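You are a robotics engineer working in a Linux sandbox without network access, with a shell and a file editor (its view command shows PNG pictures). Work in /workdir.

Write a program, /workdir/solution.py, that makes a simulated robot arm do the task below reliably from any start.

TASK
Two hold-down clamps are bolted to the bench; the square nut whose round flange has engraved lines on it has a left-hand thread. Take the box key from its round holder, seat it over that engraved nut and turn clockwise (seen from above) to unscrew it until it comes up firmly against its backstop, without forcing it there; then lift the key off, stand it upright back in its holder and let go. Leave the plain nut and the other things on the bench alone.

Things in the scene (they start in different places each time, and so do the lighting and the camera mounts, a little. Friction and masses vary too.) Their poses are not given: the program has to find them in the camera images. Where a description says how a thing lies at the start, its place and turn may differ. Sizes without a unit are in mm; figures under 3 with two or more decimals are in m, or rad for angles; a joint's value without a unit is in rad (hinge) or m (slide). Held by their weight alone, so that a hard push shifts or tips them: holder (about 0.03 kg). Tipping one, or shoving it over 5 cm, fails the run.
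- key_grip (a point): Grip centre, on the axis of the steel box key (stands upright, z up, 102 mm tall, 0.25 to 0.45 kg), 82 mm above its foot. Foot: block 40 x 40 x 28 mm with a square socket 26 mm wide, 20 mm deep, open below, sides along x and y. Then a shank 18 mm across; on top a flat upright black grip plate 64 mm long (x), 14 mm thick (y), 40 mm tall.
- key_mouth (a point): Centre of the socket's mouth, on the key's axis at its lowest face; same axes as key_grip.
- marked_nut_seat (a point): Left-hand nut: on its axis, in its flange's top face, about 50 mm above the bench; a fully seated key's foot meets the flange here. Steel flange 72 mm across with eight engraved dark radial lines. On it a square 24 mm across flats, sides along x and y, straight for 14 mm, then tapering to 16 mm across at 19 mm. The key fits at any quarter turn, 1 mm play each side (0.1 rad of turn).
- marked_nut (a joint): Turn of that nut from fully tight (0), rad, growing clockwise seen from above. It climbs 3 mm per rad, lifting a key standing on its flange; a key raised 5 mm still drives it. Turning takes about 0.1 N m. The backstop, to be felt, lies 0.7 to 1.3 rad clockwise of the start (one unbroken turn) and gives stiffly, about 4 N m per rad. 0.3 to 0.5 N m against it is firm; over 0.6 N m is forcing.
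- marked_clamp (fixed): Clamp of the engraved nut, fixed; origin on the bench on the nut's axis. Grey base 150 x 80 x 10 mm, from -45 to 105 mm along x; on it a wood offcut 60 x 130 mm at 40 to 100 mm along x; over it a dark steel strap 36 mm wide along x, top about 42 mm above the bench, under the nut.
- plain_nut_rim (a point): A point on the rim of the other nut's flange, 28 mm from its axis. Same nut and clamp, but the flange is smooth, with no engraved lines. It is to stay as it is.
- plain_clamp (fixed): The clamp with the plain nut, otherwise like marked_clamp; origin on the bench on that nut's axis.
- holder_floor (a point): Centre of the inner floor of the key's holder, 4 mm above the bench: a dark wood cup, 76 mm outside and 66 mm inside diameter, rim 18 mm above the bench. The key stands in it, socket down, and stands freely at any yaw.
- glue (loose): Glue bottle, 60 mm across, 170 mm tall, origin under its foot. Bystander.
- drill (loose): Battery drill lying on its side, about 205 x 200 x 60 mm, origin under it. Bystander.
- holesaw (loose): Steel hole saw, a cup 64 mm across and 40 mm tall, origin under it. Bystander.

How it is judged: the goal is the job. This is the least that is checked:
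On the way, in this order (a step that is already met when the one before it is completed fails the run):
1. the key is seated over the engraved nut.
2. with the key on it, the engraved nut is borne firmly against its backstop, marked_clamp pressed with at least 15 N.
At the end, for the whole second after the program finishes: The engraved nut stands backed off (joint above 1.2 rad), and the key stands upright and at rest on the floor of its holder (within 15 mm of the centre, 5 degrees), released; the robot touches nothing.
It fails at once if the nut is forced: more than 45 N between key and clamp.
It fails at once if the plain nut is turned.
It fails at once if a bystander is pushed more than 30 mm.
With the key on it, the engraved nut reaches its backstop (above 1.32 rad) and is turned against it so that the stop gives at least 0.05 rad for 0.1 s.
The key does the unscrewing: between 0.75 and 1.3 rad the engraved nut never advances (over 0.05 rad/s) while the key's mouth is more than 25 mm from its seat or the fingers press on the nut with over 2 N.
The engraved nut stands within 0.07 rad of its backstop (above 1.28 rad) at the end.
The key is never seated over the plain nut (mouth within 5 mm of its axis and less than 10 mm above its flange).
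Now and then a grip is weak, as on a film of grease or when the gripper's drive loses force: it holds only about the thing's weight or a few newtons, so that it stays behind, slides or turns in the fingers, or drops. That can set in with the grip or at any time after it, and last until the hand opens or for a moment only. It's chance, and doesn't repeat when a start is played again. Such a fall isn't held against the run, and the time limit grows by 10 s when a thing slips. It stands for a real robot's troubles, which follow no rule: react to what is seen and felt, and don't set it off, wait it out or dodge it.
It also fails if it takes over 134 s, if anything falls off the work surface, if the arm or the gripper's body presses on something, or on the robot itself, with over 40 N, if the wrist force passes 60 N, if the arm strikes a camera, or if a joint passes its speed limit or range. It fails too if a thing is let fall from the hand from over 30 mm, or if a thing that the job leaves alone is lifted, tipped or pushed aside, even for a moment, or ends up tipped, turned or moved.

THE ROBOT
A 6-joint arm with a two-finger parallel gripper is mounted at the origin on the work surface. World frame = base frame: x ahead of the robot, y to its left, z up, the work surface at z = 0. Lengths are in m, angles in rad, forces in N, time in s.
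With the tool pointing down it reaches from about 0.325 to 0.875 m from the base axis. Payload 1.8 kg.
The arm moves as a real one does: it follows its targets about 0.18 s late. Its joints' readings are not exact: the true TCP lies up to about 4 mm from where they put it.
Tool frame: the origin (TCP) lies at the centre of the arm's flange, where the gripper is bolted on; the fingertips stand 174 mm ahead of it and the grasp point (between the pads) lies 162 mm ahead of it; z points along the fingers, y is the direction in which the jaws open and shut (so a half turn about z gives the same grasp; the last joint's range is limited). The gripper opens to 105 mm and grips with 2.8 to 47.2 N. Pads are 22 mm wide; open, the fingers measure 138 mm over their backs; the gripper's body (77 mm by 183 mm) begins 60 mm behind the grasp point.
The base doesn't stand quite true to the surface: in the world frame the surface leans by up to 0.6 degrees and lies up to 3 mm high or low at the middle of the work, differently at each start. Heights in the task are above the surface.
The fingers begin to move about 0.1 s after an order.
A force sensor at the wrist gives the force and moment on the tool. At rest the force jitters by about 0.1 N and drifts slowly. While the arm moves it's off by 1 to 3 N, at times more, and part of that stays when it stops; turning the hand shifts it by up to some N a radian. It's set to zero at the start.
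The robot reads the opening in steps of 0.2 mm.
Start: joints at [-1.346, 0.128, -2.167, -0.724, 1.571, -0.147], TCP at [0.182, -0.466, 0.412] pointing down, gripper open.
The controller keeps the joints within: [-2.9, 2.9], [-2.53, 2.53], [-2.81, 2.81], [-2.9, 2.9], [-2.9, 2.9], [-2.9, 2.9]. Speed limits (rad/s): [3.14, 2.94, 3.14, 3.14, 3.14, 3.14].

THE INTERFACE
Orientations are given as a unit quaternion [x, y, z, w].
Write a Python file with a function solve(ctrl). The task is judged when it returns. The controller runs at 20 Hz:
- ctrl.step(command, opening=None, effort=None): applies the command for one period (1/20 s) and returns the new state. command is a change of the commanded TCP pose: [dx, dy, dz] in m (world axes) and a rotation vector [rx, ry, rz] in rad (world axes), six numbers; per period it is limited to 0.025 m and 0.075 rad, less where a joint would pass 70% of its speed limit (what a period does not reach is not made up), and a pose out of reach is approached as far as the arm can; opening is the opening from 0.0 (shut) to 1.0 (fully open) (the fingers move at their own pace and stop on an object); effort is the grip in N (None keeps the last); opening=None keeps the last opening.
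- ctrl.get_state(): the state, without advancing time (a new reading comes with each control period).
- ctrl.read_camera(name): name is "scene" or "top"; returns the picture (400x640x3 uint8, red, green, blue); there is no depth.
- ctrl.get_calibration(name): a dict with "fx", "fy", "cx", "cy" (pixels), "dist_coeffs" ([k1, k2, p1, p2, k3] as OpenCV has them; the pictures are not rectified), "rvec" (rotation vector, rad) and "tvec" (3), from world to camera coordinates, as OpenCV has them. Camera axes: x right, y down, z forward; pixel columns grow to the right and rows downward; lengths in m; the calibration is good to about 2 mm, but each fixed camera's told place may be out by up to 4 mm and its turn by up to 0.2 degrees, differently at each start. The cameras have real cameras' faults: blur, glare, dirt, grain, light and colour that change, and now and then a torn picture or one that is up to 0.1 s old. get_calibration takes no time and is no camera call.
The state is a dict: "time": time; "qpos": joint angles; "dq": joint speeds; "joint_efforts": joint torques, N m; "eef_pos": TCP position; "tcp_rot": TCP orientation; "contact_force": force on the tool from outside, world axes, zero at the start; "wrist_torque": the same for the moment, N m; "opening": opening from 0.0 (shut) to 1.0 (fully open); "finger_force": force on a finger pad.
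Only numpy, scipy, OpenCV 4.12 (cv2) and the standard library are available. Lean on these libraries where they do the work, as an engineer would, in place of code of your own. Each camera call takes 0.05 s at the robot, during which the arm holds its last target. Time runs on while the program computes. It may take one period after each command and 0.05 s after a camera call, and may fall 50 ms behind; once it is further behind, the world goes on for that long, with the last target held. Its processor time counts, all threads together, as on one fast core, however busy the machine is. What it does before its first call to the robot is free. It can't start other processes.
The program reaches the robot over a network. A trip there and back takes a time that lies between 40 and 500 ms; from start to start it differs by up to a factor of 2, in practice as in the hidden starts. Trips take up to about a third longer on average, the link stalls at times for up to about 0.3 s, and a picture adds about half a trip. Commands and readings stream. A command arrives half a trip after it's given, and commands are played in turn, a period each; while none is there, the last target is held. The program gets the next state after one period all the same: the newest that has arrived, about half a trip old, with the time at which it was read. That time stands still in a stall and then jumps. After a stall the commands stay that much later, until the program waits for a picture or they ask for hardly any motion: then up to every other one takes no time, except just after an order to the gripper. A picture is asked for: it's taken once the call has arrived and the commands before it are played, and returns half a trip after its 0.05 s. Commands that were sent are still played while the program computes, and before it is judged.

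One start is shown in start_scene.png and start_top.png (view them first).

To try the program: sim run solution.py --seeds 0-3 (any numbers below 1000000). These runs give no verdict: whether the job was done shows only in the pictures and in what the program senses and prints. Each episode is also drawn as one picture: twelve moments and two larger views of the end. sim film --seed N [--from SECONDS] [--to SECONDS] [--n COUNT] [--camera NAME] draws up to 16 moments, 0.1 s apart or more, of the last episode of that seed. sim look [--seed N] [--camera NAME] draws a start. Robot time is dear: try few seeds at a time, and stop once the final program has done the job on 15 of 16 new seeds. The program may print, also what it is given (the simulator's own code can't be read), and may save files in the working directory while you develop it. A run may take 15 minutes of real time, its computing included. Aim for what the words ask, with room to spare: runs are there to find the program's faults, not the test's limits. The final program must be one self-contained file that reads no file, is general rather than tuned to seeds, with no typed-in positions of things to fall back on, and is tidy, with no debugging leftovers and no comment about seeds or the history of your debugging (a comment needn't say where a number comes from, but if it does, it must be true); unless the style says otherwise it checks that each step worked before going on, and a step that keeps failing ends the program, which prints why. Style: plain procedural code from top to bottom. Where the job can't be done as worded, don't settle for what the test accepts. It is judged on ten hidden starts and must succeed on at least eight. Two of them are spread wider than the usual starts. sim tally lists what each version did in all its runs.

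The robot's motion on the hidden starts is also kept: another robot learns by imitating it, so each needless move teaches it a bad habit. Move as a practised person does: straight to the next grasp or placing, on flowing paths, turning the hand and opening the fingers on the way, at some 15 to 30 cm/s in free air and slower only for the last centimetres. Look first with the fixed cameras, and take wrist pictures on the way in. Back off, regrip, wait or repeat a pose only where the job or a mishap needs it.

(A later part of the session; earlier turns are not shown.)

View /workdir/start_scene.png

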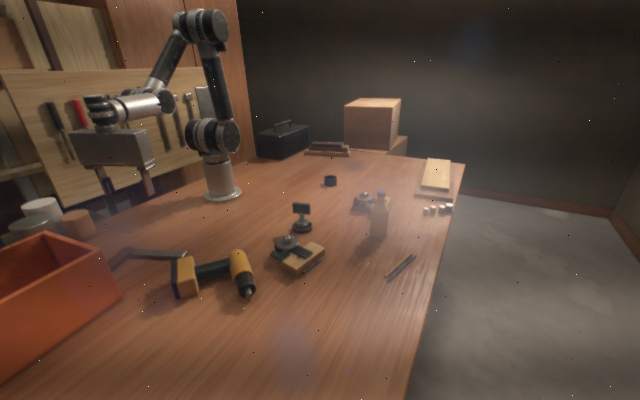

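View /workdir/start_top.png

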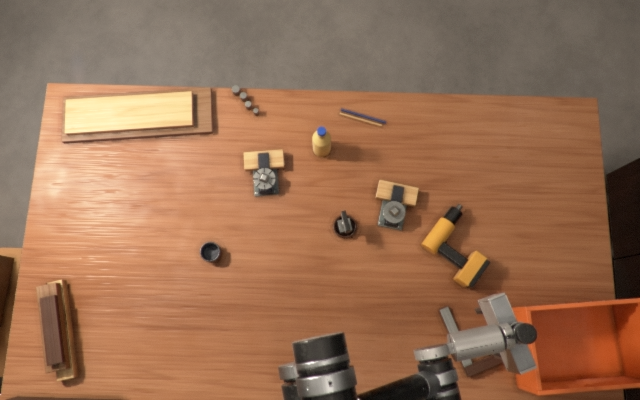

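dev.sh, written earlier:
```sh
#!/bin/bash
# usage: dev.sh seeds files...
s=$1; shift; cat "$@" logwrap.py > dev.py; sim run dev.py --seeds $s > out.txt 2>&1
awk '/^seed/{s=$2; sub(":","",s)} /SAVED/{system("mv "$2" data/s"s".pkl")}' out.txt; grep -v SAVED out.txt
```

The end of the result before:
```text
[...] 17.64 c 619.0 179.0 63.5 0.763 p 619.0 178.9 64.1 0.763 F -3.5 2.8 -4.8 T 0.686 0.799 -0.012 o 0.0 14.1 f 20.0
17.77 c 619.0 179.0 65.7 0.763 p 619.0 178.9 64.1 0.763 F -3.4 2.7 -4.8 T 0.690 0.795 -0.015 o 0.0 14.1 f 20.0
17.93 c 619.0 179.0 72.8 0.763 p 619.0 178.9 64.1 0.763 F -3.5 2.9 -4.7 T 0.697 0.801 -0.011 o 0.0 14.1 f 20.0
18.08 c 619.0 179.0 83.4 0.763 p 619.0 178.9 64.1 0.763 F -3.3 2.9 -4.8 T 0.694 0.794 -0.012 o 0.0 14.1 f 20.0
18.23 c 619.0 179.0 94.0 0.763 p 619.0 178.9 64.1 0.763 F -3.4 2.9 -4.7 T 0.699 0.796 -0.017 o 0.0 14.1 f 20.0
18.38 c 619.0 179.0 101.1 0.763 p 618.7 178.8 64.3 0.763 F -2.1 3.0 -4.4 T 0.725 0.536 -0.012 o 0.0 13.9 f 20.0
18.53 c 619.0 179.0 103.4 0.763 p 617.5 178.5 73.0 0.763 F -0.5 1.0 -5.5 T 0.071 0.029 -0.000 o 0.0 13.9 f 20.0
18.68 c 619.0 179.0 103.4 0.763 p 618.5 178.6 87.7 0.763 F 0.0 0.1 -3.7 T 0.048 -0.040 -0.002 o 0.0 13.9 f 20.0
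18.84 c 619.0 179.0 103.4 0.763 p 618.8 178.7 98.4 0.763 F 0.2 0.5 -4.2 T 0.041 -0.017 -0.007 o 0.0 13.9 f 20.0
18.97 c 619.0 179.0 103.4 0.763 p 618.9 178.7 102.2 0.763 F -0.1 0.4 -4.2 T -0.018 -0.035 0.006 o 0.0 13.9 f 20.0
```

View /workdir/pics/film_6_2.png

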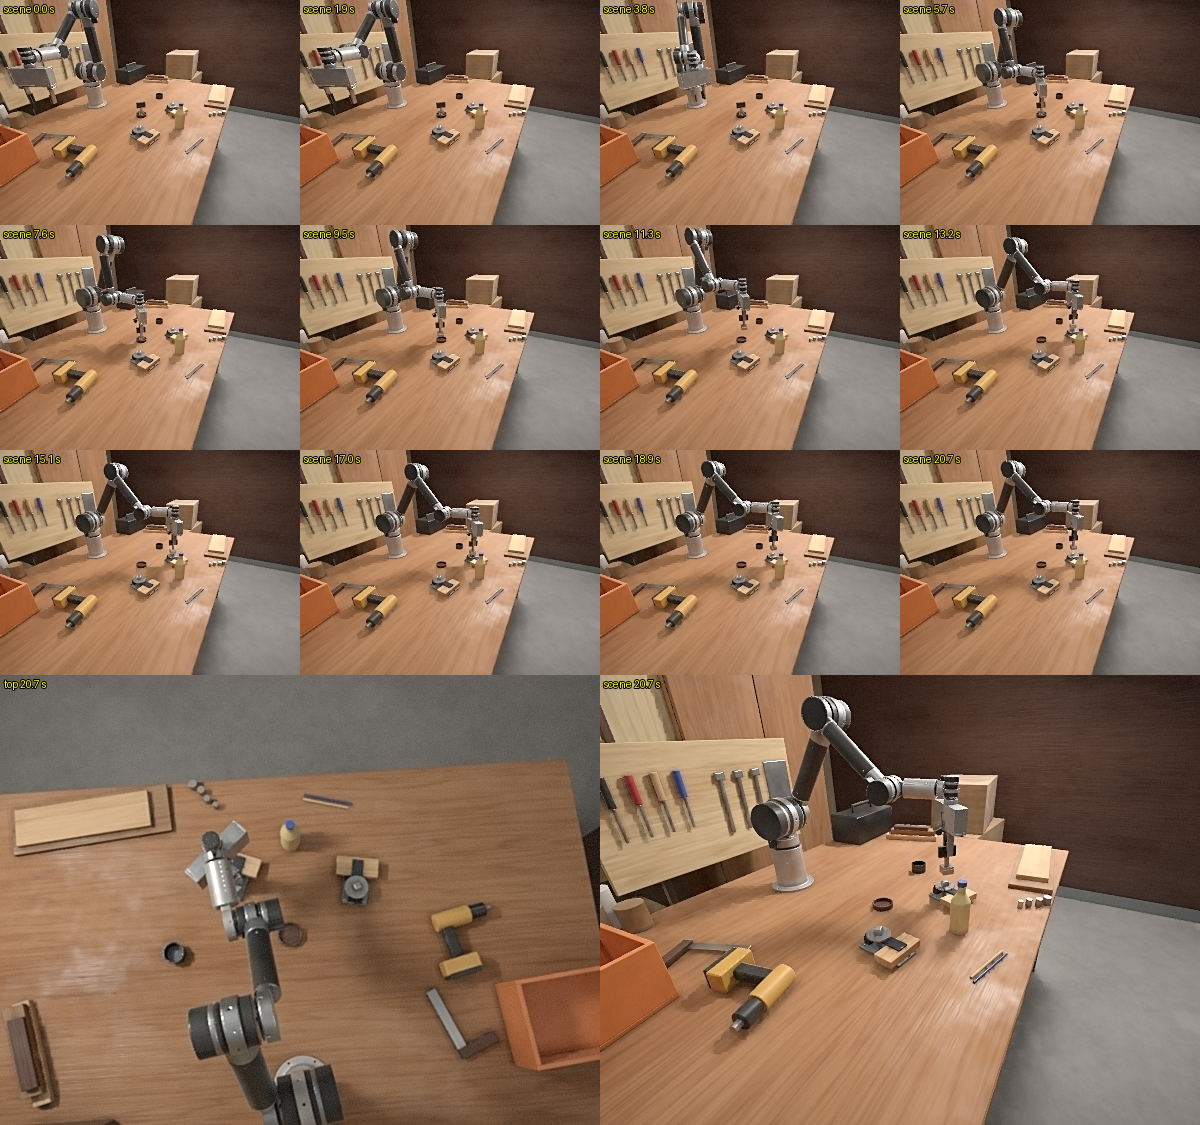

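```bash
cd /workdir; mkdir -p looks; for s in $(seq 100 129); do f=$(sim look --seed $s --camera top | awk '{print $2}'); mv $f looks/t$s.png; done
python3 -c "
import cv2,numpy as np
a=[cv2.imread(f'looks/t{s}.png')[90:320,150:530] for s in range(100,130)]
cv2.imwrite('a.png',np.vstack([np.hstack(a[i:i+5]) for i in range(0,30,5)]))"
```

View /workdir/a.png

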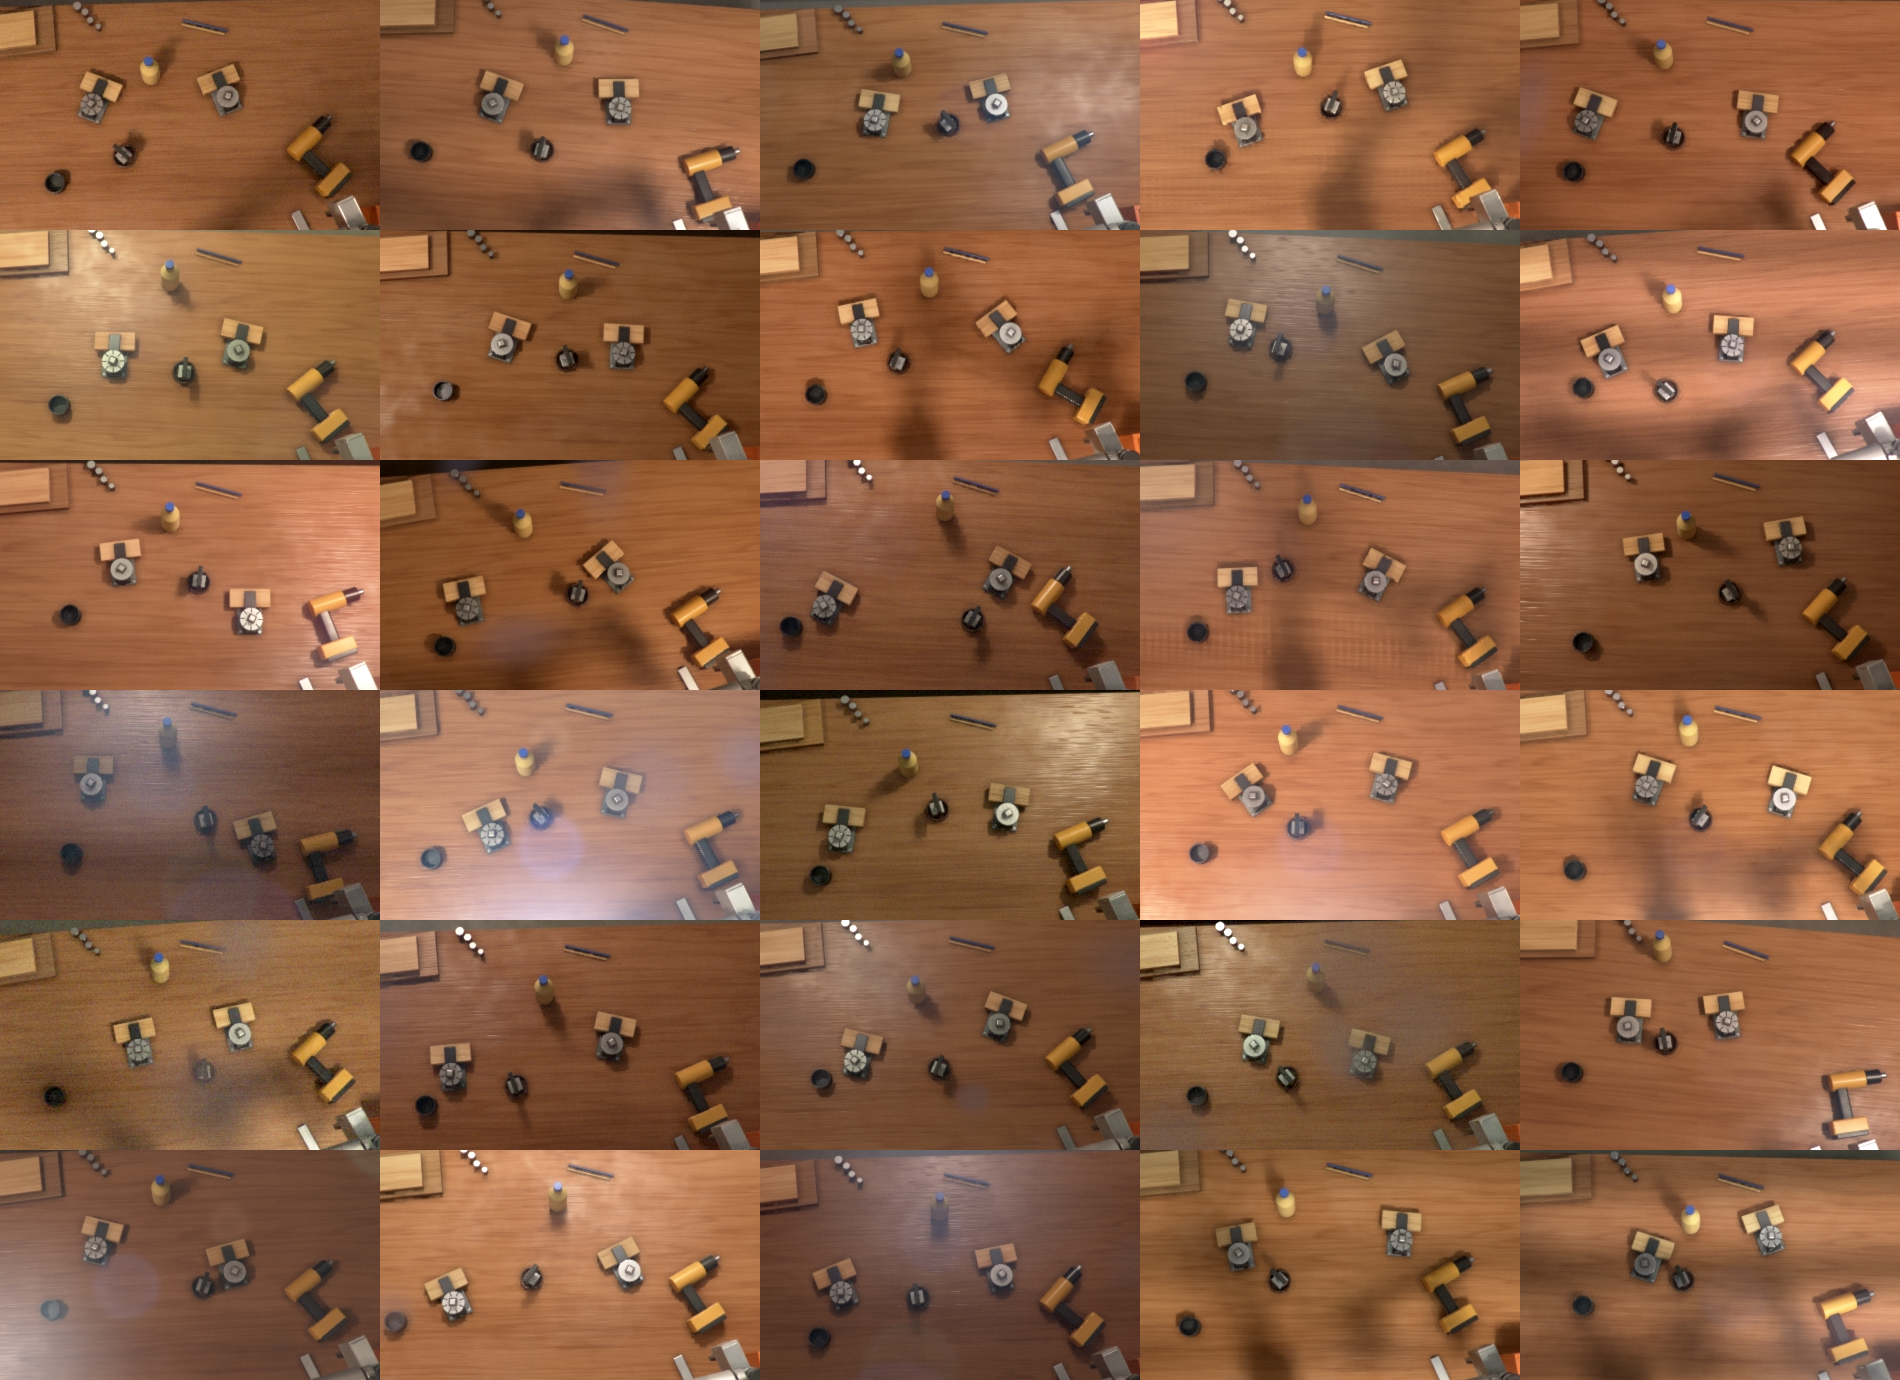

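```bash
cd /workdir; for s in $(seq 130 159); do f=$(sim look --seed $s --camera top | awk '{print $2}'); mv $f looks/t$s.png; done
cat > tl.py <<'E'
from tv import *
d=pickle.load(open('data/s0.pkl','rb'));R=[]
saw=lambda p:standing(cylinder(BLACK,32,0,40),p)
for s in range(100,160):
    d['top']=[cv2.imread(f'looks/t{s}.png')[...,::-1]];top=mk(d,'top')
    cl=search(top,clamp_model,np.arange(32)*np.pi/16,3);ks=search(top,key_in_holder_model,np.arange(12)*np.pi/12,4)
    qs=[fit([top],clamp_model,p,[.7*MM,.7*MM,.015]) for _,p in cl[:2]];qs.sort(key=lambda q:-engraving(top,q)[0]);q=qs[0];e=engraving(top,q)
    w=window(top,standing(SQUARE,q),2);ys=[e[1]+np.pi/8,e[1]-np.pi/8]
    c=[(misfit(top,standing(CLAMP,q)+standing(SQUARE,[q[0],q[1],y]),*w)**2).sum() for y in ys];y=ys[np.argmin(c)]
    sw=[best_turn(top,saw,p,[0])[0] for _,p in ks]
    i=np.argmax([2*k[0]-w for k,w in zip(ks,sw)])
    k=fit([top],key_in_holder_model,np.r_[ks[i][1],0,0],[.7*MM,.7*MM,.03,.7*MM,.7*MM])
    print(s,np.round([x[0] for x in cl],2),np.round([x[0] for x in ks],2),np.round(sw,2),i,'eng %.3f %.3f sq %.2f joint %.2f'%(e[0],engraving(top,qs[1])[0],max(c)/min(c),(q[2]-y)%(np.pi/2)),np.round(k[3:]*1e3,1))
    R.append(np.hstack([over(top,standing(SQUARE[5:6],[q[0],q[1],y]))[80:240,80:240],over(top,standing(KEY[-1:],k,FLOOR_Z)+key_in_holder_model(k)[:1])[80:240,80:240]]))
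cv2.imwrite('a.png',np.vstack([np.hstack(R[i:i+6]) for i in range(0,60,6)])[...,::-1])
E
OPENBLAS_NUM_THREADS=1 python3 tl.py
```

View /workdir/a.png

```text
100 [0.85 0.83 0.45] [0.78 0.71 0.53 0.5 ] [0.58 0.73 0.51 0.63] 0 eng 0.072 0.001 sq 1.15 joint 0.35 [ 1.1 -1.1]
101 [0.89 0.86 0.46] [0.87 0.68 0.52 0.51] [0.66 0.91 0.59 0.64] 0 eng 0.075 0.005 sq 1.65 joint 0.27 [ 4.  -0.1]
102 [0.85 0.79 0.6 ] [0.82 0.73 0.53 0.53] [0.74 0.9  0.6  0.68] 0 eng 0.075 0.000 sq 1.65 joint 0.16 [-0.9  1.1]
103 [0.85 0.83 0.52] [0.85 0.73 0.55 0.5 ] [0.59 0.9  0.57 0.69] 0 eng 0.078 0.003 sq 1.21 joint 0.11 [-1.6  1.2]
104 [0.86 0.85 0.52] [0.81 0.69 0.44 0.41] [0.61 0.91 0.43 0.54] 0 eng 0.078 0.001 sq 1.39 joint 0.22 [-0.1  4.3]
105 [0.86 0.72 0.57] [0.82 0.79 0.57 0.48] [0.67 0.87 0.6  0.64] 0 eng 0.067 0.002 sq 1.51 joint 0.35 [-0.1  0. ]
106 [0.83 0.82 0.48] [0.79 0.71 0.56 0.47] [0.55 0.6  0.52 0.57] 0 eng 0.080 0.004 sq 1.50 joint 0.29 [ 2.  -1.4]
107 [0.85 0.83 0.48] [0.82 0.68 0.6  0.49] [0.62 0.88 0.55 0.62] 0 eng 0.070 0.001 sq 1.15 joint 0.24 [ 3.  -2.8]
108 [0.8  0.68 0.6 ] [0.79 0.77 0.65 0.54] [0.61 0.9  0.82 0.58] 0 eng 0.070 0.004 sq 1.52 joint 0.20 [-1.3 -2.6]
109 [0.81 0.8  0.47] [0.9  0.7  0.54 0.51] [0.65 0.92 0.51 0.68] 0 eng 0.076 0.003 sq 1.66 joint 0.15 [1.8 0.3]
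110 [0.82 0.77 0.54] [0.83 0.72 0.39 0.37] [0.67 0.89 0.46 0.41] 0 eng 0.068 0.003 sq 2.00 joint 0.46 [-0.9  3.3]
111 [0.84 0.71 0.5 ] [0.82 0.65 0.52 0.44] [0.67 0.89 0.51 0.54] 0 eng 0.075 0.001 sq 1.19 joint 0.40 [2.2 2.4]
112 [0.82 0.8  0.48] [0.8  0.68 0.56 0.48] [0.65 0.87 0.54 0.56] 0 eng 0.071 0.001 sq 1.41 joint 0.51 [-2.6 -2. ]
113 [0.88 0.87 0.56] [0.87 0.71 0.55 0.49] [0.77 0.91 0.58 0.66] 0 eng 0.061 0.003 sq 1.28 joint 0.49 [4.4 1.5]
114 [0.78 0.7  0.48] [0.82 0.68 0.54 0.45] [0.55 0.73 0.54 0.58] 0 eng 0.079 0.003 sq 1.22 joint 0.13 [1.3 0.2]
115 [0.76 0.7  0.61] [0.76 0.76 0.66 0.55] [0.61 0.87 0.77 0.65] 0 eng 0.070 0.003 sq 1.15 joint 0.52 [ 0.  -0.5]
116 [0.83 0.81 0.62] [0.82 0.69 0.6  0.57] [0.88 0.66 0.64 0.76] 0 eng 0.059 0.002 sq 1.37 joint 0.40 [4.2 3.8]
117 [0.8  0.66 0.41] [0.74 0.68 0.45 0.42] [0.49 0.82 0.46 0.48] 0 eng 0.083 0.003 sq 1.38 joint 0.24 [-2.5 -0.6]
118 [0.85 0.85 0.66] [0.81 0.75 0.58 0.57] [0.85 0.74 0.58 0.77] 0 eng 0.060 0.002 sq 1.30 joint 0.40 [3.8 0.7]
119 [0.87 0.82 0.56] [0.84 0.75 0.59 0.54] [0.71 0.93 0.57 0.71] 0 eng 0.069 0.003 sq 1.36 joint 0.18 [ 1.6 -0.6]
120 [0.87 0.84 0.57] [0.73 0.61 0.54 0.48] [0.65 0.78 0.5  0.63] 0 eng 0.072 0.001 sq 1.42 joint 0.11 [4.9 1.1]
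121 [0.82 0.79 0.5 ] [0.82 0.71 0.54 0.48] [0.62 0.86 0.6  0.62] 0 eng 0.076 0.003 sq 1.48 joint 0.21 [-1.6 -1.9]
122 [0.85 0.72 0.64] [0.81 0.75 0.55 0.52] [0.65 0.8  0.56 0.66] 0 eng 0.079 0.003 sq 1.55 joint 0.39 [ 1.  -2.9]
123 [0.77 0.71 0.43] [0.74 0.7  0.51 0.45] [0.51 0.78 0.54 0.6 ] 0 eng 0.051 0.002 sq 1.30 joint 0.21 [ 0.3 -1.6]
124 [0.83 0.82 0.48] [0.85 0.71 0.49 0.47] [0.61 0.91 0.62 0.55] 0 eng 0.077 0.003 sq 1.46 joint 0.45 [1.7 1.2]
125 [0.77 0.71 0.57] [0.81 0.77 0.6  0.58] [0.7  0.79 0.6  0.75] 0 eng 0.063 0.004 sq 1.48 joint 0.08 [-0.1 -1.2]
126 [0.81 0.8  0.63] [0.84 0.74 0.54 0.48] [0.75 0.8  0.54 0.63] 0 eng 0.078 0.002 sq 1.59 joint 0.46 [-1.8  0.3]
127 [0.81 0.71 0.6 ] [0.78 0.77 0.64 0.59] [0.9  0.52 0.77 0.63] 1 eng 0.078 0.002 sq 1.27 joint 0.30 [-1.2 -1. ]
128 [0.87 0.84 0.41] [0.86 0.69 0.54 0.47] [0.69 0.9  0.54 0.64] 0 eng 0.076 0.004 sq 1.28 joint 0.09 [0.1 3.1]
129 [0.8  0.75 0.49] [0.85 0.74 0.59 0.49] [0.76 0.91 0.61 0.62] 0 eng 0.064 0.002 sq 1.36 joint 0.25 [ 2.1 -0.9]
130 [0.8  0.8  0.55] [0.79 0.7  0.55 0.45] [0.65 0.64 0.56 0.57] 0 eng 0.072 0.003 sq 1.14 joint 0.25 [ 2.4 -5. ]
131 [0.86 0.84 0.43] [0.82 0.68 0.53 0.47] [0.65 0.91 0.53 0.61] 0 eng 0.078 0.003 sq 1.25 joint 0.13 [1.9 0.9]
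132 [0.85 0.71 0.46] [0.8  0.73 0.55 0.44] [0.56 0.62 0.59 0.6 ] 0 eng 0.070 0.002 sq 1.48 joint 0.20 [-1.8 -1.6]
133 [0.87 0.84 0.54] [0.85 0.79 0.57 0.53] [0.67 0.81 0.59 0.68] 0 eng 0.070 0.001 sq 1.40 joint 0.21 [0.3 0.8]
134 [0.82 0.8  0.53] [0.8  0.69 0.55 0.5 ] [0.66 0.84 0.57 0.67] 0 eng 0.073 0.011 sq 1.41 joint 0.28 [0.4 0.5]
135 [0.85 0.8  0.47] [0.86 0.69 0.55 0.49] [0.67 0.74 0.56 0.66] 0 eng 0.069 0.003 sq 1.27 joint 0.40 [-1.7  0.5]
136 [0.88 0.83 0.43] [0.84 0.71 0.54 0.49] [0.66 0.86 0.55 0.66] 0 eng 0.073 0.004 sq 1.52 joint 0.22 [ 3.4 -0.3]
137 [0.81 0.73 0.53] [0.86 0.71 0.51 0.48] [0.63 0.85 0.52 0.61] 0 eng 0.078 0.000 sq 1.56 joint 0.23 [-1.4  1.9]
138 [0.85 0.75 0.46] [0.79 0.68 0.57 0.49] [0.64 0.77 0.56 0.61] 0 eng 0.081 0.003 sq 1.15 joint 0.52 [ 1. -1.]
139 [0.83 0.8  0.5 ] [0.81 0.69 0.56 0.56] [0.75 0.87 0.67 0.53] 0 eng 0.064 0.002 sq 1.20 joint 0.59 [-2.2  1.8]
140 [0.79 0.71 0.45] [0.77 0.69 0.51 0.42] [0.49 0.78 0.53 0.49] 0 eng 0.079 0.007 sq 1.58 joint 0.15 [-1.4 -0.9]
141 [0.86 0.86 0.47] [0.86 0.79 0.54 0.51] [0.64 0.8  0.57 0.64] 0 eng 0.077 0.001 sq 1.19 joint 0.16 [-0.4 -2. ]
142 [0.84 0.8  0.51] [0.79 0.71 0.59 0.47] [0.57 0.73 0.58 0.62] 0 eng 0.078 0.008 sq 1.36 joint 0.13 [ 0.6 -1.8]
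143 [0.81 0.81 0.4 ] [0.83 0.7  0.47 0.4 ] [0.55 0.87 0.46 0.54] 0 eng 0.083 0.000 sq 1.43 joint 0.32 [-1.7  1.5]
144 [0.81 0.78 0.44] [0.83 0.77 0.51 0.48] [0.62 0.89 0.53 0.66] 0 eng 0.077 0.001 sq 1.42 joint 0.14 [ 2.2 -0.1]
145 [0.86 0.84 0.53] [0.79 0.78 0.59 0.55] [0.91 0.59 0.59 0.73] 1 eng 0.063 0.001 sq 1.06 joint 0.18 [1.8 1.8]
146 [0.86 0.72 0.57] [0.83 0.74 0.56 0.48] [0.63 0.88 0.6  0.65] 0 eng 0.070 0.003 sq 1.75 joint 0.41 [-1.  -1.5]
147 [0.87 0.8  0.39] [0.83 0.68 0.41 0.4 ] [0.64 0.8  0.34 0.33] 0 eng 0.082 0.000 sq 1.67 joint 0.56 [0.8 3.4]
148 [0.8  0.72 0.56] [0.69 0.67 0.55 0.42] [0.83 0.47 0.56 0.42] 1 eng 0.076 0.001 sq 1.43 joint 0.15 [-0.7  1.6]
149 [0.78 0.77 0.48] [0.74 0.69 0.48 0.46] [0.66 0.85 0.5  0.56] 0 eng 0.088 0.003 sq 1.60 joint 0.54 [-1.3  4.8]
150 [0.88 0.85 0.57] [0.77 0.67 0.57 0.55] [0.92 0.64 0.74 0.59] 1 eng 0.058 0.002 sq 1.37 joint 0.39 [-0.7  0.4]
151 [0.86 0.73 0.58] [0.85 0.82 0.6  0.55] [0.74 0.76 0.62 0.72] 0 eng 0.071 0.006 sq 1.32 joint 0.55 [1.  0.3]
152 [0.8  0.72 0.61] [0.68 0.64 0.49 0.37] [0.8  0.58 0.49 0.38] 1 eng 0.061 0.006 sq 1.48 joint 0.51 [-3.7  3.3]
153 [0.82 0.69 0.52] [0.8  0.71 0.61 0.52] [0.57 0.88 0.6  0.71] 0 eng 0.044 0.003 sq 1.17 joint 0.11 [-1.   2.5]
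154 [0.8  0.78 0.52] [0.81 0.67 0.47 0.47] [0.62 0.82 0.54 0.45] 0 eng 0.073 0.002 sq 1.42 joint 0.20 [1.3 6.2]
155 [0.81 0.62 0.46] [0.78 0.72 0.49 0.44] [0.6  0.81 0.47 0.48] 0 eng 0.081 0.003 sq 1.46 joint 0.55 [-1.4  0.5]
156 [0.79 0.75 0.69] [0.78 0.76 0.51 0.49] [0.91 0.55 0.57 0.61] 1 eng 0.069 0.002 sq 1.24 joint 0.30 [-2.2  2.6]
157 [0.88 0.87 0.54] [0.82 0.8  0.59 0.55] [0.65 0.83 0.61 0.7 ] 0 eng 0.068 0.002 sq 1.19 joint 0.49 [-0.1 -2.8]
158 [0.86 0.84 0.61] [0.84 0.76 0.6  0.58] [0.79 0.72 0.62 0.77] 0 eng 0.061 0.001 sq 1.65 joint 0.48 [ 3.1 -3.7]
159 [0.78 0.75 0.51] [0.83 0.68 0.57 0.51] [0.72 0.85 0.57 0.63] 0 eng 0.073 0.004 sq 1.43 joint 0.57 [-1.   1.3]
```

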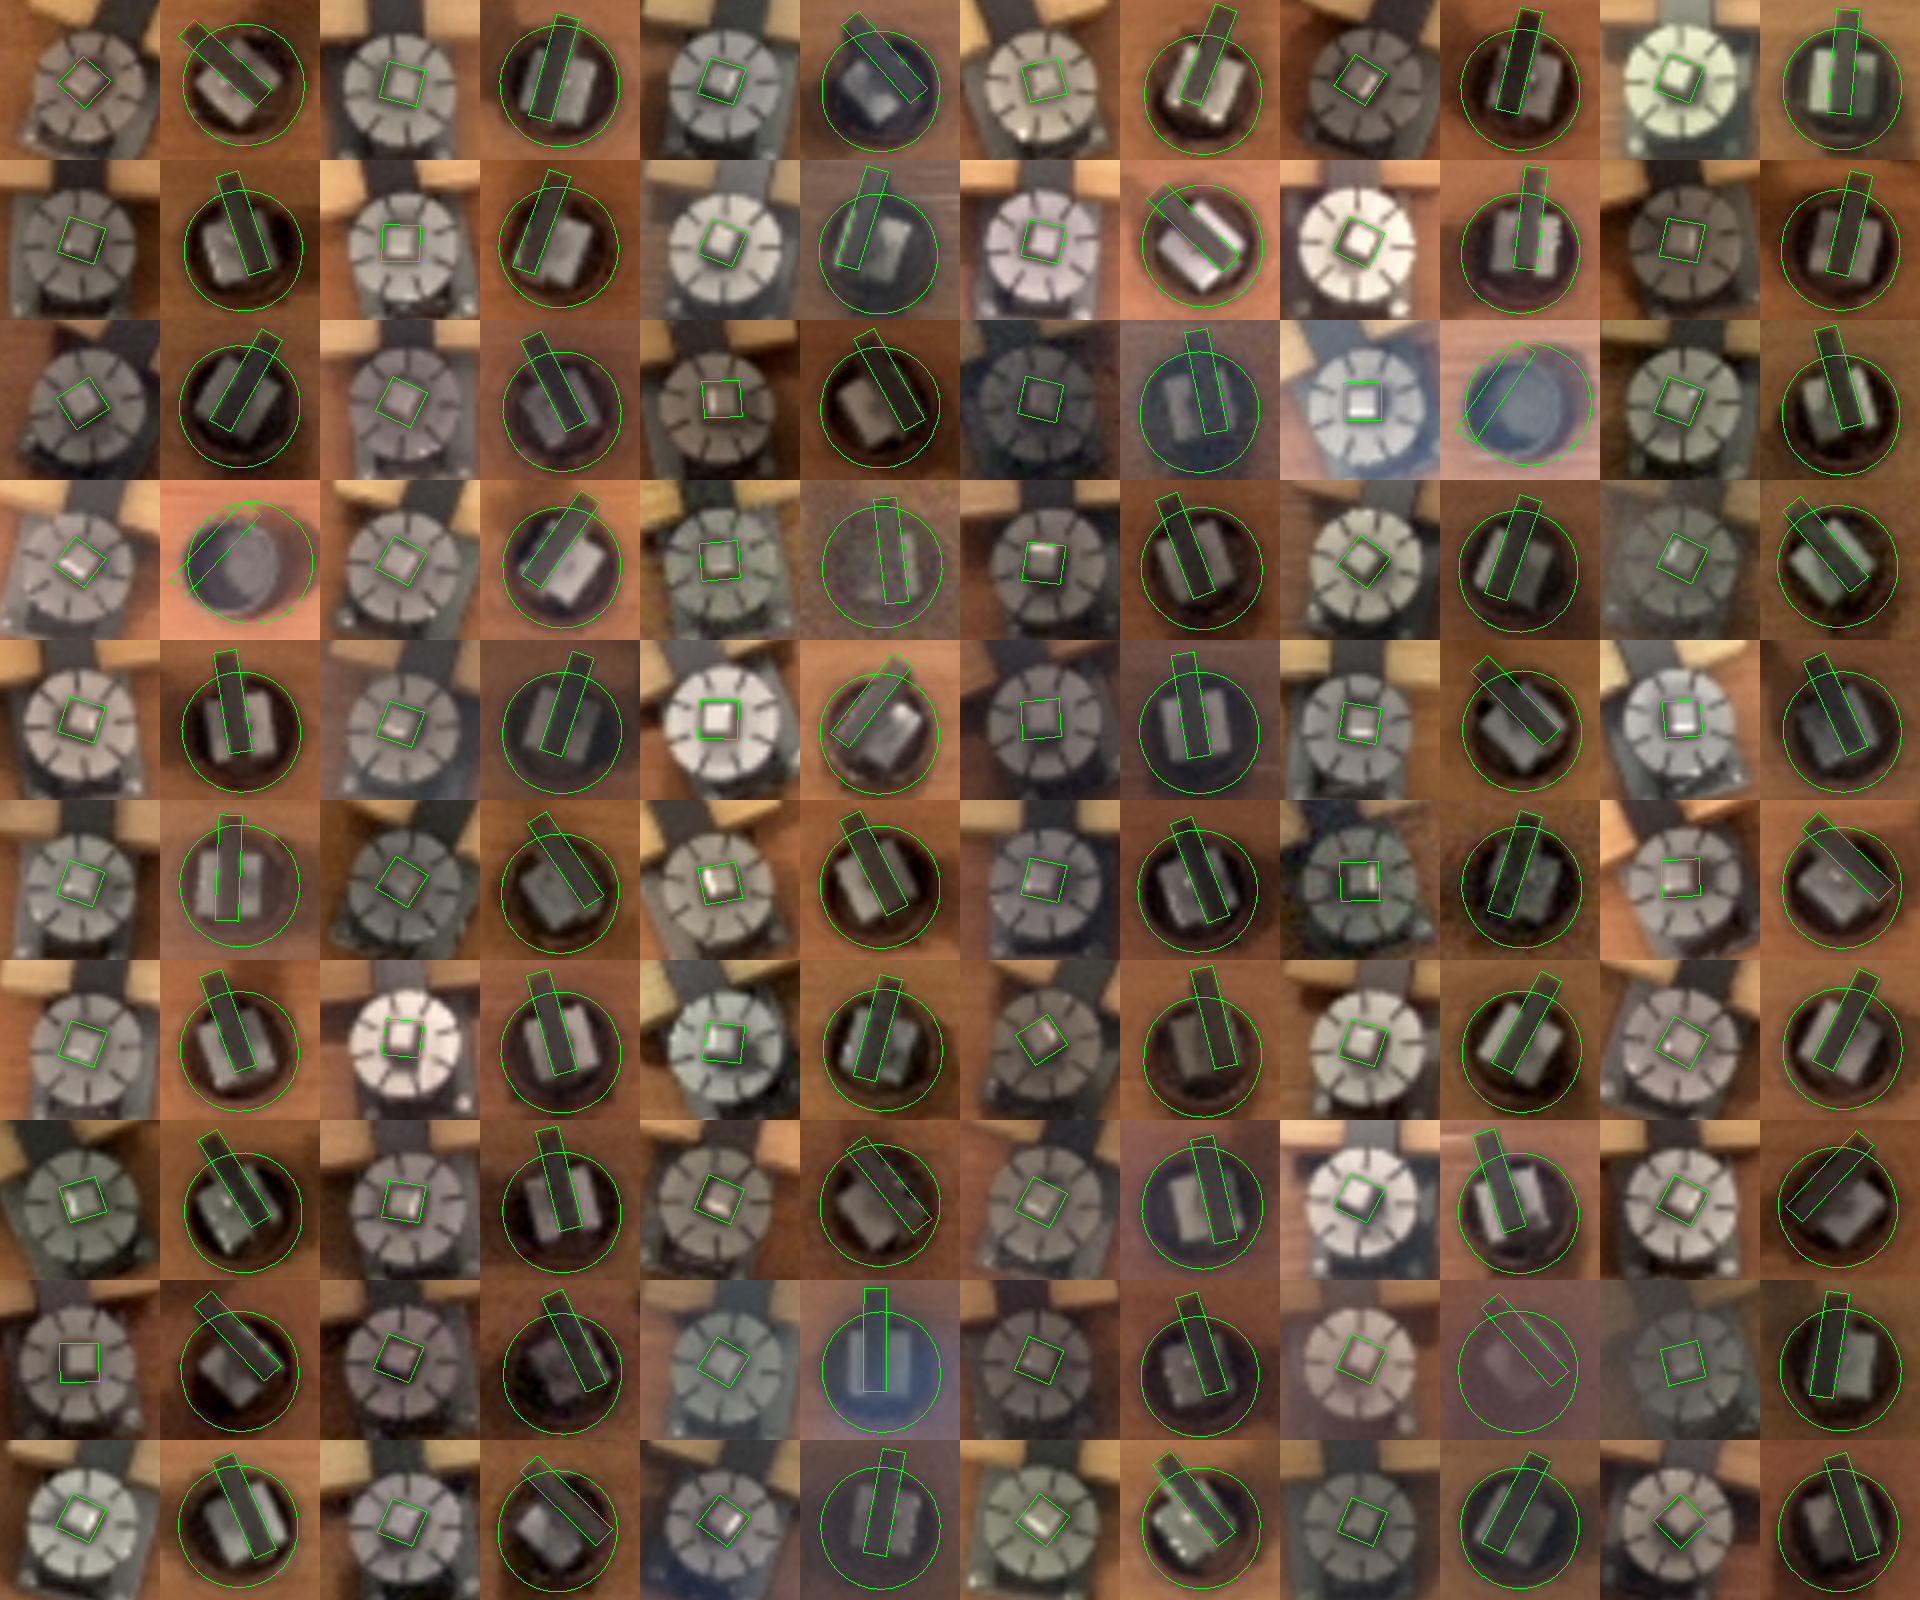

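```bash
cd /workdir; python3 - <<'E'
s=open('vis.py').read()
s=s.replace('''import cv2
import numpy as np
from scipy.spatial.transform import Rotation
''','''"""Back the engraved left-hand nut off to its backstop with the box key, then put the key away.

The fixed cameras find the key and the nut by fitting drawn models to the pictures. Their offset
from the arm is measured by touch when the key is taken; seat, backstop and holder floor are felt.
"""
from types import SimpleNamespace

import cv2
import numpy as np
from scipy.spatial.transform import Rotation
''')
s=s.replace('''FLANGE_Z = 50 * MM          # heights above the bench
FLOOR_Z = 4 * MM
''','''PERIOD = 0.05

FLOOR_Z = 4 * MM            # heights above the bench
RIM_Z = 18 * MM
FLANGE_Z = 50 * MM
NUT_TOP_Z = 69 * MM
CARRY_Z = 92 * MM           # of the key's foot
KEY_GRIP = 82 * MM          # key's foot to its grip centre
HAND_LENGTH = 162 * MM      # TCP to grasp point
FULL_WIDTH = 105 * MM
OPEN_WIDTH = 46 * MM
PLATE = 14 * MM
GRIP_FORCE = 40.0

CLIMB = 3 * MM              # of the nut, per rad
FREE_TURN = 0.68            # the backstop is never nearer than this
STOP_STIFFNESS = 4.0        # N m per rad
FIRM = 0.41                 # N m
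''')
s=s.replace("# A model is a list of convex solids, lowest first; a solid is (colour, faces).","# A model is a list of convex faces (colour, corners), in the order in which they are drawn.")
s=s.replace('''    """Contrast of an eightfold pattern on the flange, and the direction of one dark line."""''','''    """Strength of an eightfold pattern on the flange, and the direction of one dark line."""''')
s=s.replace('''    wave = -np.mean(grey * np.exp(8j * angle)) / grey.mean()
    return abs(wave), np.angle(wave) / 8''','''    wave = -np.mean(grey * np.exp(8j * angle))
    return abs(wave) / (grey.std() + 0.03 * grey.mean()), np.angle(wave) / 8''')
open('vis.py','w').write(s)
E
cat > main.py <<'E'


def look(ctrl, name, count=1):
    cam = dict(ctrl.get_calibration(name))
    cam["R"] = cv2.Rodrigues(np.asarray(cam["rvec"], float))[0]
    cam["image"] = np.median([ctrl.read_camera(name) for _ in range(count)], axis=0).astype(np.float32)
    cam["features"] = features(cam["image"])
    return cam


def find_nut(top):
    """(x, y, yaw of its square) of the engraved nut, or None."""
    clamps = [fit([top], clamp_model, pose, [0.7 * MM, 0.7 * MM, 0.015])
              for score, pose in search(top, clamp_model, np.arange(32) * np.pi / 16, 4) if score > 0.55]
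    clamp = max(clamps, key=lambda pose: engraving(top, pose)[0], default=None)
    if clamp is None:
        return None
    strength, line = engraving(top, clamp)
    print("DBG engr", [round(engraving(top, c)[0], 2) for c in clamps])
    if strength < 0.22:
        return None
    corners = window(top, standing(SQUARE, clamp), 2)
    squares = [np.r_[clamp[:2], line + side * np.pi / 8] for side in (1, -1)]   # flats lie between lines
    return min(squares, key=lambda pose: np.square(
        misfit(top, standing(CLAMP, clamp) + standing(SQUARE, pose), *corners)).sum())


def find_key_in_holder(top, side):
    """The key's (x, y, yaw), the holder's (x, y) and a first guess of the top camera's error, or None."""
    def saw_model(pose):
        return standing(cylinder(BLACK, 32, 0, 40), pose)

    def rating(score, pose):
        as_saw = best_turn(top, saw_model, pose, [0])[0]
        print("DBG key", np.round([score, as_saw, best_turn(side, key_in_holder_model, pose, pose[2:])[0]], 2))
        return score - 2 * max(as_saw - score, 0) + best_turn(side, key_in_holder_model, pose, pose[2:])[0]

    found = search(top, key_in_holder_model, np.arange(12) * np.pi / 12, 3)
    score, pose = max(found, key=lambda item: rating(*item), default=(0, None))
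    if score < 0.5:
        return None
    pose = fit([top], key_in_holder_model, np.r_[pose, 0, 0], [0.7 * MM, 0.7 * MM, 0.03, 0.7 * MM, 0.7 * MM])
    key, holder = pose[:3], pose[:2] + limited(pose[3:], 4.5 * MM)
    score, from_side = best_turn(side, key_in_holder_model, key, key[2:])
    from_side = fit([side], key_in_holder_model, from_side, [MM, MM, 0.04])
    disagreement = (from_side - key)[:2]
    trusted = score > 0.5 and np.linalg.norm(disagreement) < 22 * MM
    print("DBG pose", pose, disagreement * 1e3, from_side[2] - key[2])
    return key, holder, 0.4 * disagreement * trusted


def survey(ctrl):
    """What is known about the job. Places are as the top camera sees them; the arm adds job.bias."""
    for count in (1, 3, 5):
        top, side = look(ctrl, "top", count), look(ctrl, "scene", count)
        nut, stand = find_nut(top), find_key_in_holder(top, side)
        if nut is not None and stand is not None:
            key, holder, bias = stand
            return SimpleNamespace(nut=nut, holder=holder, bias=bias, key=key, key_z=FLOOR_Z,
                                   stow_yaw=nearest(key[2], 0, np.pi), seated=False, turned=0.0, firm=False)
    raise Failure("the engraved nut or the key cannot be found in the pictures")


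# ---------------------------------------------------------------- motion
# The hand's pose is (x, y, z) of the grasp point, its yaw, and its pitch about the jaw axis.

class Failure(Exception):
    """The job cannot go on."""


class Slip(Exception):
    """The key is not held properly and has to be taken again."""


def limited(vector, length):
    return vector * min(1.0, length / (np.linalg.norm(vector) + 1e-12))


def nearest(angle, to, period):
    return angle + period * np.round((to - angle) / period)


def heading(yaw):
    return np.array([np.cos(yaw), np.sin(yaw)])


def raised(pose, height):
    return pose + [0, 0, height, 0, 0]


def tcp(pose):
    rotation = Rotation.from_euler("ZYX", [pose[3], pose[4], np.pi])
    return pose[:3] - rotation.apply(HAND_LENGTH * UP), rotation


def measured(state):
    rotation = Rotation.from_quat(state["tcp_rot"])
    return np.r_[state["eef_pos"] + rotation.apply(HAND_LENGTH * UP), rotation.as_euler("ZYX")[:2]]


def wrench(states):
    return np.mean([np.r_[s["contact_force"], s["wrist_torque"]] for s in states], axis=0)


def step(arm, pose):
    """Command a pose for one period, and make sure that a held key is still there."""
    (p0, r0), (p1, r1) = tcp(arm.pose), tcp(pose)
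    state = arm.ctrl.step(np.r_[p1 - p0, (r1 * r0.inv()).as_rotvec()],
                          opening=arm.width / FULL_WIDTH, effort=GRIP_FORCE)
    arm.pose = pose
    arm.log.append(state)
    if arm.width == 0 and state["opening"] * FULL_WIDTH < PLATE - 4 * MM:
        raise Slip("the key is not between the fingers")
    return state


def path(start, targets, speed=0.25):
    """Poses, a period apart, along minimum-jerk legs that overlap so that the corners are rounded."""
    legs = np.diff([start, *targets], axis=0)
    lengths = np.linalg.norm(legs[:, :3], axis=1)
    times = np.max([lengths / speed, 2.6 * np.sqrt(lengths), 0.3 + 0.8 * np.abs(legs[:, 3:]).max(1)], axis=0)
    begins = np.r_[0, np.cumsum(times[:-1] - 0.6 * np.minimum(times[:-1], times[1:]))]
    clock = np.arange(PERIOD, begins[-1] + times[-1] + PERIOD, PERIOD)
    u = np.clip((clock[:, None] - begins) / times, 0, 1)
    return start + (u ** 3 * (10 - 15 * u + 6 * u ** 2)) @ legs


def move(arm, *targets, speed=0.25):
    for pose in path(arm.pose, targets, speed):
        step(arm, pose)


def hold(arm, seconds, until=lambda state: False):
    """Keep the pose for a time, or until a reading meets the condition; tell whether one did."""
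    return any(until(step(arm, arm.pose)) for _ in range(round(seconds / PERIOD)))


def hand_pose(arm, place, foot_z, yaw):
    """Pose of the hand that puts the held key's foot at a place."""
    return np.r_[place[:2] - arm.key_offset * heading(yaw), foot_z + KEY_GRIP, yaw, 0]


def give_way(load):
    """Sideways step that eases a push on the key's foot; the moment shows it better than the force."""
    push = np.array([-load[4], load[3]]) / (HAND_LENGTH + KEY_GRIP)
    return np.r_[limited((push - limited(push, 0.4)) * 0.5 * MM, 4 * MM) * PERIOD, 0, 0, 0]


def lower(arm, foot_z, free):
    """Lower the key until it stands. Return its height above foot_z then, and the load on it."""
    expected = foot_z + KEY_GRIP
    while arm.pose[2] > expected - 16 * MM:
        load = wrench(arm.log[-3:]) - free
        z = measured(arm.log[-1])[2]
        if load[2] > 6 + np.linalg.norm(load[:2]) or load[2] > 18:
            return z - expected, load
        speed = np.interp(arm.pose[2] - expected, [0, 8 * MM], [5 * MM, 12 * MM])
        speed *= np.interp(z - arm.pose[2], [7 * MM, 11 * MM], [1, 0.1])
        step(arm, raised(arm.pose, -speed * PERIOD) + give_way(load))
    raise Slip("the key does not bear on anything")


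# ---------------------------------------------------------------- the job

def grasp(arm, job):
    """Close on the grip plate. The pad that touches first shows how far to the side the key stands."""
    azimuth = np.arctan2(job.key[1], job.key[0])
    yaw = job.key[2] if job.seated else nearest(job.key[2], azimuth, np.pi)
    arm.width, arm.key_offset = OPEN_WIDTH, 0.0
    target = hand_pose(arm, job.key[:2] + job.bias, job.key_z, yaw)
    if np.linalg.norm((target - arm.pose)[:2]) > 10 * MM:
        move(arm, raised(target, 60 * MM), target)
    else:
        move(arm, target)
    start = len(arm.log)
    for arm.width in np.arange(OPEN_WIDTH - 4 * MM, PLATE - 3 * MM, -1.3 * MM):
        step(arm, arm.pose)
    arm.width = 0
    if not hold(arm, 1.5, lambda s: s["finger_force"] > 0.7 * GRIP_FORCE
                and s["opening"] * FULL_WIDTH < PLATE + 1.5 * MM):
        raise Slip("the fingers have no firm hold on the grip plate")
    first = next(i for i in range(start, len(arm.log)) if arm.log[i]["finger_force"] > 0.1)
    arm.empty = wrench(arm.log[first - 9:first - 1])
    nudges = [s for s in arm.log[first:] if s["finger_force"] < 3]
    if nudges:
        side = np.sign((wrench(nudges) - arm.empty)[3:5] @ heading(yaw))
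        shift = side * (arm.log[first]["opening"] * FULL_WIDTH - PLATE) / 2 * heading(yaw + np.pi / 2)
        job.bias = job.bias + shift
        job.key = np.r_[job.key[:2] - shift, yaw]
        print("DBG shift", shift * 1e3)


def lift_and_seat(arm, job):
    """Lift the key, carry it to the nut and lower it over the square. Tell whether it is seated."""
    lift_yaw = arm.pose[3]
    clear = raised(arm.pose, 26 * MM)
    move(arm, clear, speed=0.04)
    hold(arm, 0.45)
    start = len(arm.log) - 10
    yaw = nearest(job.nut[2], max(lift_yaw, np.arctan2(job.nut[1], job.nut[0]) - 0.5), np.pi / 2)
    hover = hand_pose(arm, job.nut[:2] + job.bias, NUT_TOP_Z + 9 * MM, yaw)
    move(arm, np.r_[clear[:2], CARRY_Z + KEY_GRIP, clear[3:]], np.r_[hover[:2], CARRY_Z + KEY_GRIP, hover[3:]], hover)

    # The moment of the key's weight, felt while it hung still, shows where it sits along the pads.
    still = sorted(arm.log[start:], key=lambda s: np.linalg.norm((measured(s) - clear)[:3]))[:8]
    weight = wrench(still) - arm.empty
    offset = weight[3:5] @ heading(lift_yaw + np.pi / 2) / max(-weight[2], 2.4)
    arm.key_offset = np.clip(0.8 * offset, -10 * MM, 10 * MM)
    job.bias = job.bias + arm.key_offset * heading(lift_yaw)
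    print("DBG weight", weight, offset * 1e3, job.bias * 1e3)
    move(arm, hand_pose(arm, job.nut[:2] + job.bias, NUT_TOP_Z + 3 * MM, yaw))
    arm.free = wrench(arm.log[-6:])
    for _ in range(4):
        before = arm.pose
        height, load = lower(arm, FLANGE_Z, arm.free)
        print("DBG seat", arm.log[-1]["time"], height * 1e3, load, (arm.pose - before)[:2] * 1e3)
        if height < 9 * MM:
            job.seated, job.key_z = True, FLANGE_Z + height
            return True
        move(arm, raised(np.r_[arm.pose[:2], NUT_TOP_Z + KEY_GRIP, arm.pose[3:]], 4 * MM))
    return False


def unscrew(arm, job):
    """Turn clockwise, briskly while the backstop cannot be near and then by feel, up to a firm torque."""
    start_yaw, rate, firm_since = arm.pose[3], 0.0, None
    while True:
        state = arm.log[-1]
        load = wrench(arm.log[-2:]) - arm.free
        torque = load[5]
        turned = start_yaw - arm.pose[3]
        if turned > 1.8:
            raise Failure("no backstop was felt")
        firm_since = (firm_since or state["time"]) if torque > FIRM - 0.04 else None
        if firm_since and state["time"] - firm_since > 0.15:
            break
        # Readings are late: never command more turn beyond them than the backstop could take.
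        ahead = nearest(measured(state)[3] - arm.pose[3], 0, 2 * np.pi)
        room = (FIRM - torque) / STOP_STIFFNESS + 0.02 + torque * 0.05 - ahead
        creep = np.clip(room / 0.2, 0, 0.15) * (torque < FIRM - 0.02)
        brisk = min(0.7, np.sqrt(3.0 * max(FREE_TURN - turned, 0)))
        rate = min(max(creep, brisk), rate + 1.5 * PERIOD)
        axis = arm.pose[:2] + arm.key_offset * heading(arm.pose[3])
        foot_z = min(job.key_z + MM + CLIMB * turned, arm.pose[2] - KEY_GRIP + MM)
        step(arm, hand_pose(arm, axis, foot_z, arm.pose[3] - rate * PERIOD) + give_way(load))
    job.firm = True
    print("DBG firm", state["time"], turned, torque)
    axis = arm.pose[:2] + arm.key_offset * heading(arm.pose[3])
    move(arm, hand_pose(arm, axis, arm.pose[2] - KEY_GRIP, arm.pose[3] + 0.13))


def stow(arm, job):
    """Lift the key clear, stand it in the holder and let go."""
    hover = hand_pose(arm, job.holder + job.bias, RIM_Z + 4 * MM, nearest(job.stow_yaw, arm.pose[3], np.pi))
    move(arm, raised(arm.pose, 16 * MM), np.r_[arm.pose[:2], CARRY_Z + KEY_GRIP, arm.pose[3:]],
         np.r_[hover[:2], CARRY_Z + KEY_GRIP, hover[3:]], hover)
    height, load = lower(arm, FLOOR_Z, wrench(arm.log[-20:]))
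    print("DBG stow", arm.log[-1]["time"], height * 1e3, load)
    move(arm, np.r_[arm.pose[:2], FLOOR_Z + height + KEY_GRIP - MM, arm.pose[3:]])
    arm.width = OPEN_WIDTH
    hold(arm, 0.35)
    move(arm, raised(arm.pose, 80 * MM))
    hold(arm, 0.5)


def solve(ctrl):
    cv2.setNumThreads(1)
    np.set_printoptions(precision=3, suppress=True)  # DBG
    state = ctrl.get_state()
    arm = SimpleNamespace(ctrl=ctrl, pose=measured(state), width=FULL_WIDTH, key_offset=0.0, log=[state])
    try:
        job = survey(ctrl)
        grasp(arm, job)
        if lift_and_seat(arm, job):
            unscrew(arm, job)
        stow(arm, job)
    except (Failure, Slip) as reason:
        print("Stopped:", reason, arm.log[-1]["time"])
E
./dev.sh 0-3 vis.py main.py
```

```text
seed 0: ran (27.88 s, 0.79 s of it while the program computed)
  peaks (forces smoothed over 0.04 s; joint_speed as a share of its limit): {'wrist_N': 13.0, 'joint_speed': 0.61}
  printed:
    DBG engr [np.float64(0.04), np.float64(0.39)]
    DBG key [0.78 0.62 0.6 ]
    DBG key [0.77 0.79 0.41]
    DBG key [0.54 0.51 0.22]
    DBG pose [ 0.484  0.128  0.603  0.003 -0.001] [-13.123  14.027] -0.04350538618527866
    DBG shift [ 3.784 -5.496]
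    DBG weight [ 0.105  0.207 -3.409  0.013 -0.019 -0.001] -6.635581211204674 [-5.837 -2.896]
    DBG seat 12.5083 1.1167987431350834 [-1.311 -0.267  7.594 -0.106  0.378 -0.004] [-0.038 -0.129]
    DBG firm 18.975 1.2792563333163887 0.41090877400924536
    DBG stow 24.325 1.374894130916973 [-0.97   0.434  7.312  0.295  0.243 -0.029]
seed 1: ran (33.56 s, 0.81 s of it while the program computed)
  peaks (forces smoothed over 0.04 s; joint_speed as a share of its limit): {'wrist_N': 36.26, 'joint_speed': 0.48}
  printed:
    DBG engr [np.float64(0.05), np.float64(0.36), np.float64(0.06)]
    DBG key [0.89 0.72 0.77]
    DBG key [0.78 0.88 0.36]
    DBG key [0.57 0.63 0.39]
    DBG pose [ 0.524 -0.077  2.546 -0.001  0.   ] [  6.496 -12.031] -0.057605678882170164
    DBG shift [-0.456 -0.673]
    DBG weight [ 0.213  0.03  -2.647  0.009  0.009  0.003] 4.85040412096385 [ 5.356 -7.661]
    DBG seat 13.7667 -0.21853611888825175 [-0.542  0.866  7.045  0.103  0.177 -0.   ] [ 0.14  -4.612]
    DBG firm 22.7167 1.3463736180809986 0.3995488097801746
    DBG stow 29.8167 -3.3356648977801022 [-2.413  1.689 10.226  0.103  0.514 -0.015]
seed 2: ran (26.32 s, 0.78 s of it while the program computed)
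  peaks (forces smoothed over 0.04 s; joint_speed as a share of its limit): {'wrist_N': 25.26, 'joint_speed': 0.58}
  printed:
    DBG engr [np.float64(0.07), np.float64(0.43)]
    DBG key [0.78 0.64 0.59]
    DBG key [0.71 0.7  0.09]
    DBG key [0.49 0.51 0.22]
    DBG pose [ 0.452  0.01   0.748 -0.001 -0.001] [-9.796  2.579] 0.057871082271391594
    DBG shift [ 0.486 -0.525]
    DBG weight [ 0.013  0.029 -4.441  0.007 -0.019 -0.001] -4.206972197005842 [-5.9   -1.781]
    DBG seat 12.1667 2.3482831692948625 [-4.718  0.202 11.201  0.115  1.136  0.027] [-0.309 -0.025]
    DBG firm 17.3667 1.1735119468007713 0.4541390809926776
    DBG stow 22.7167 1.2261128542682824 [-2.033  0.341  8.669 -0.036  0.486 -0.03 ]
seed 3: ran (27.71 s, 0.78 s of it while the program computed)
  peaks (forces smoothed over 0.04 s; joint_speed as a share of its limit): {'wrist_N': 26.08, 'joint_speed': 0.34}
  printed:
    DBG engr [np.float64(0.4), np.float64(0.02)]
    DBG key [0.75 0.51 0.57]
    DBG key [0.66 0.72 0.14]
    DBG key [0.5  0.5  0.28]
    DBG pose [ 0.464 -0.061  2.824 -0.001 -0.002] [ 1.976 -3.446] -0.13045027213650418
    DBG shift [1.231 3.741]
    DBG weight [ 0.053 -0.115 -2.781 -0.002 -0.012 -0.002] -4.436802277200243 [-1.35   3.472]
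    DBG seat 12.2583 0.9719943150834631 [-7.21   5.871 15.804  1.474  1.779  0.001] [-0.96  0.71]
    DBG firm 18.7083 1.1964759781632635 0.4067271531658215
    DBG stow 24.1667 0.9544585013743362 [-1.956  0.88   8.145  0.183  0.36   0.009]
seed 0 drawn, picture: /workdir/pics/film_10_0.png
seed 1 drawn, picture: /workdir/pics/film_10_1.png
seed 2 drawn, picture: /workdir/pics/film_10_2.png
seed 3 drawn, picture: /workdir/pics/film_10_3.png
4 run
```

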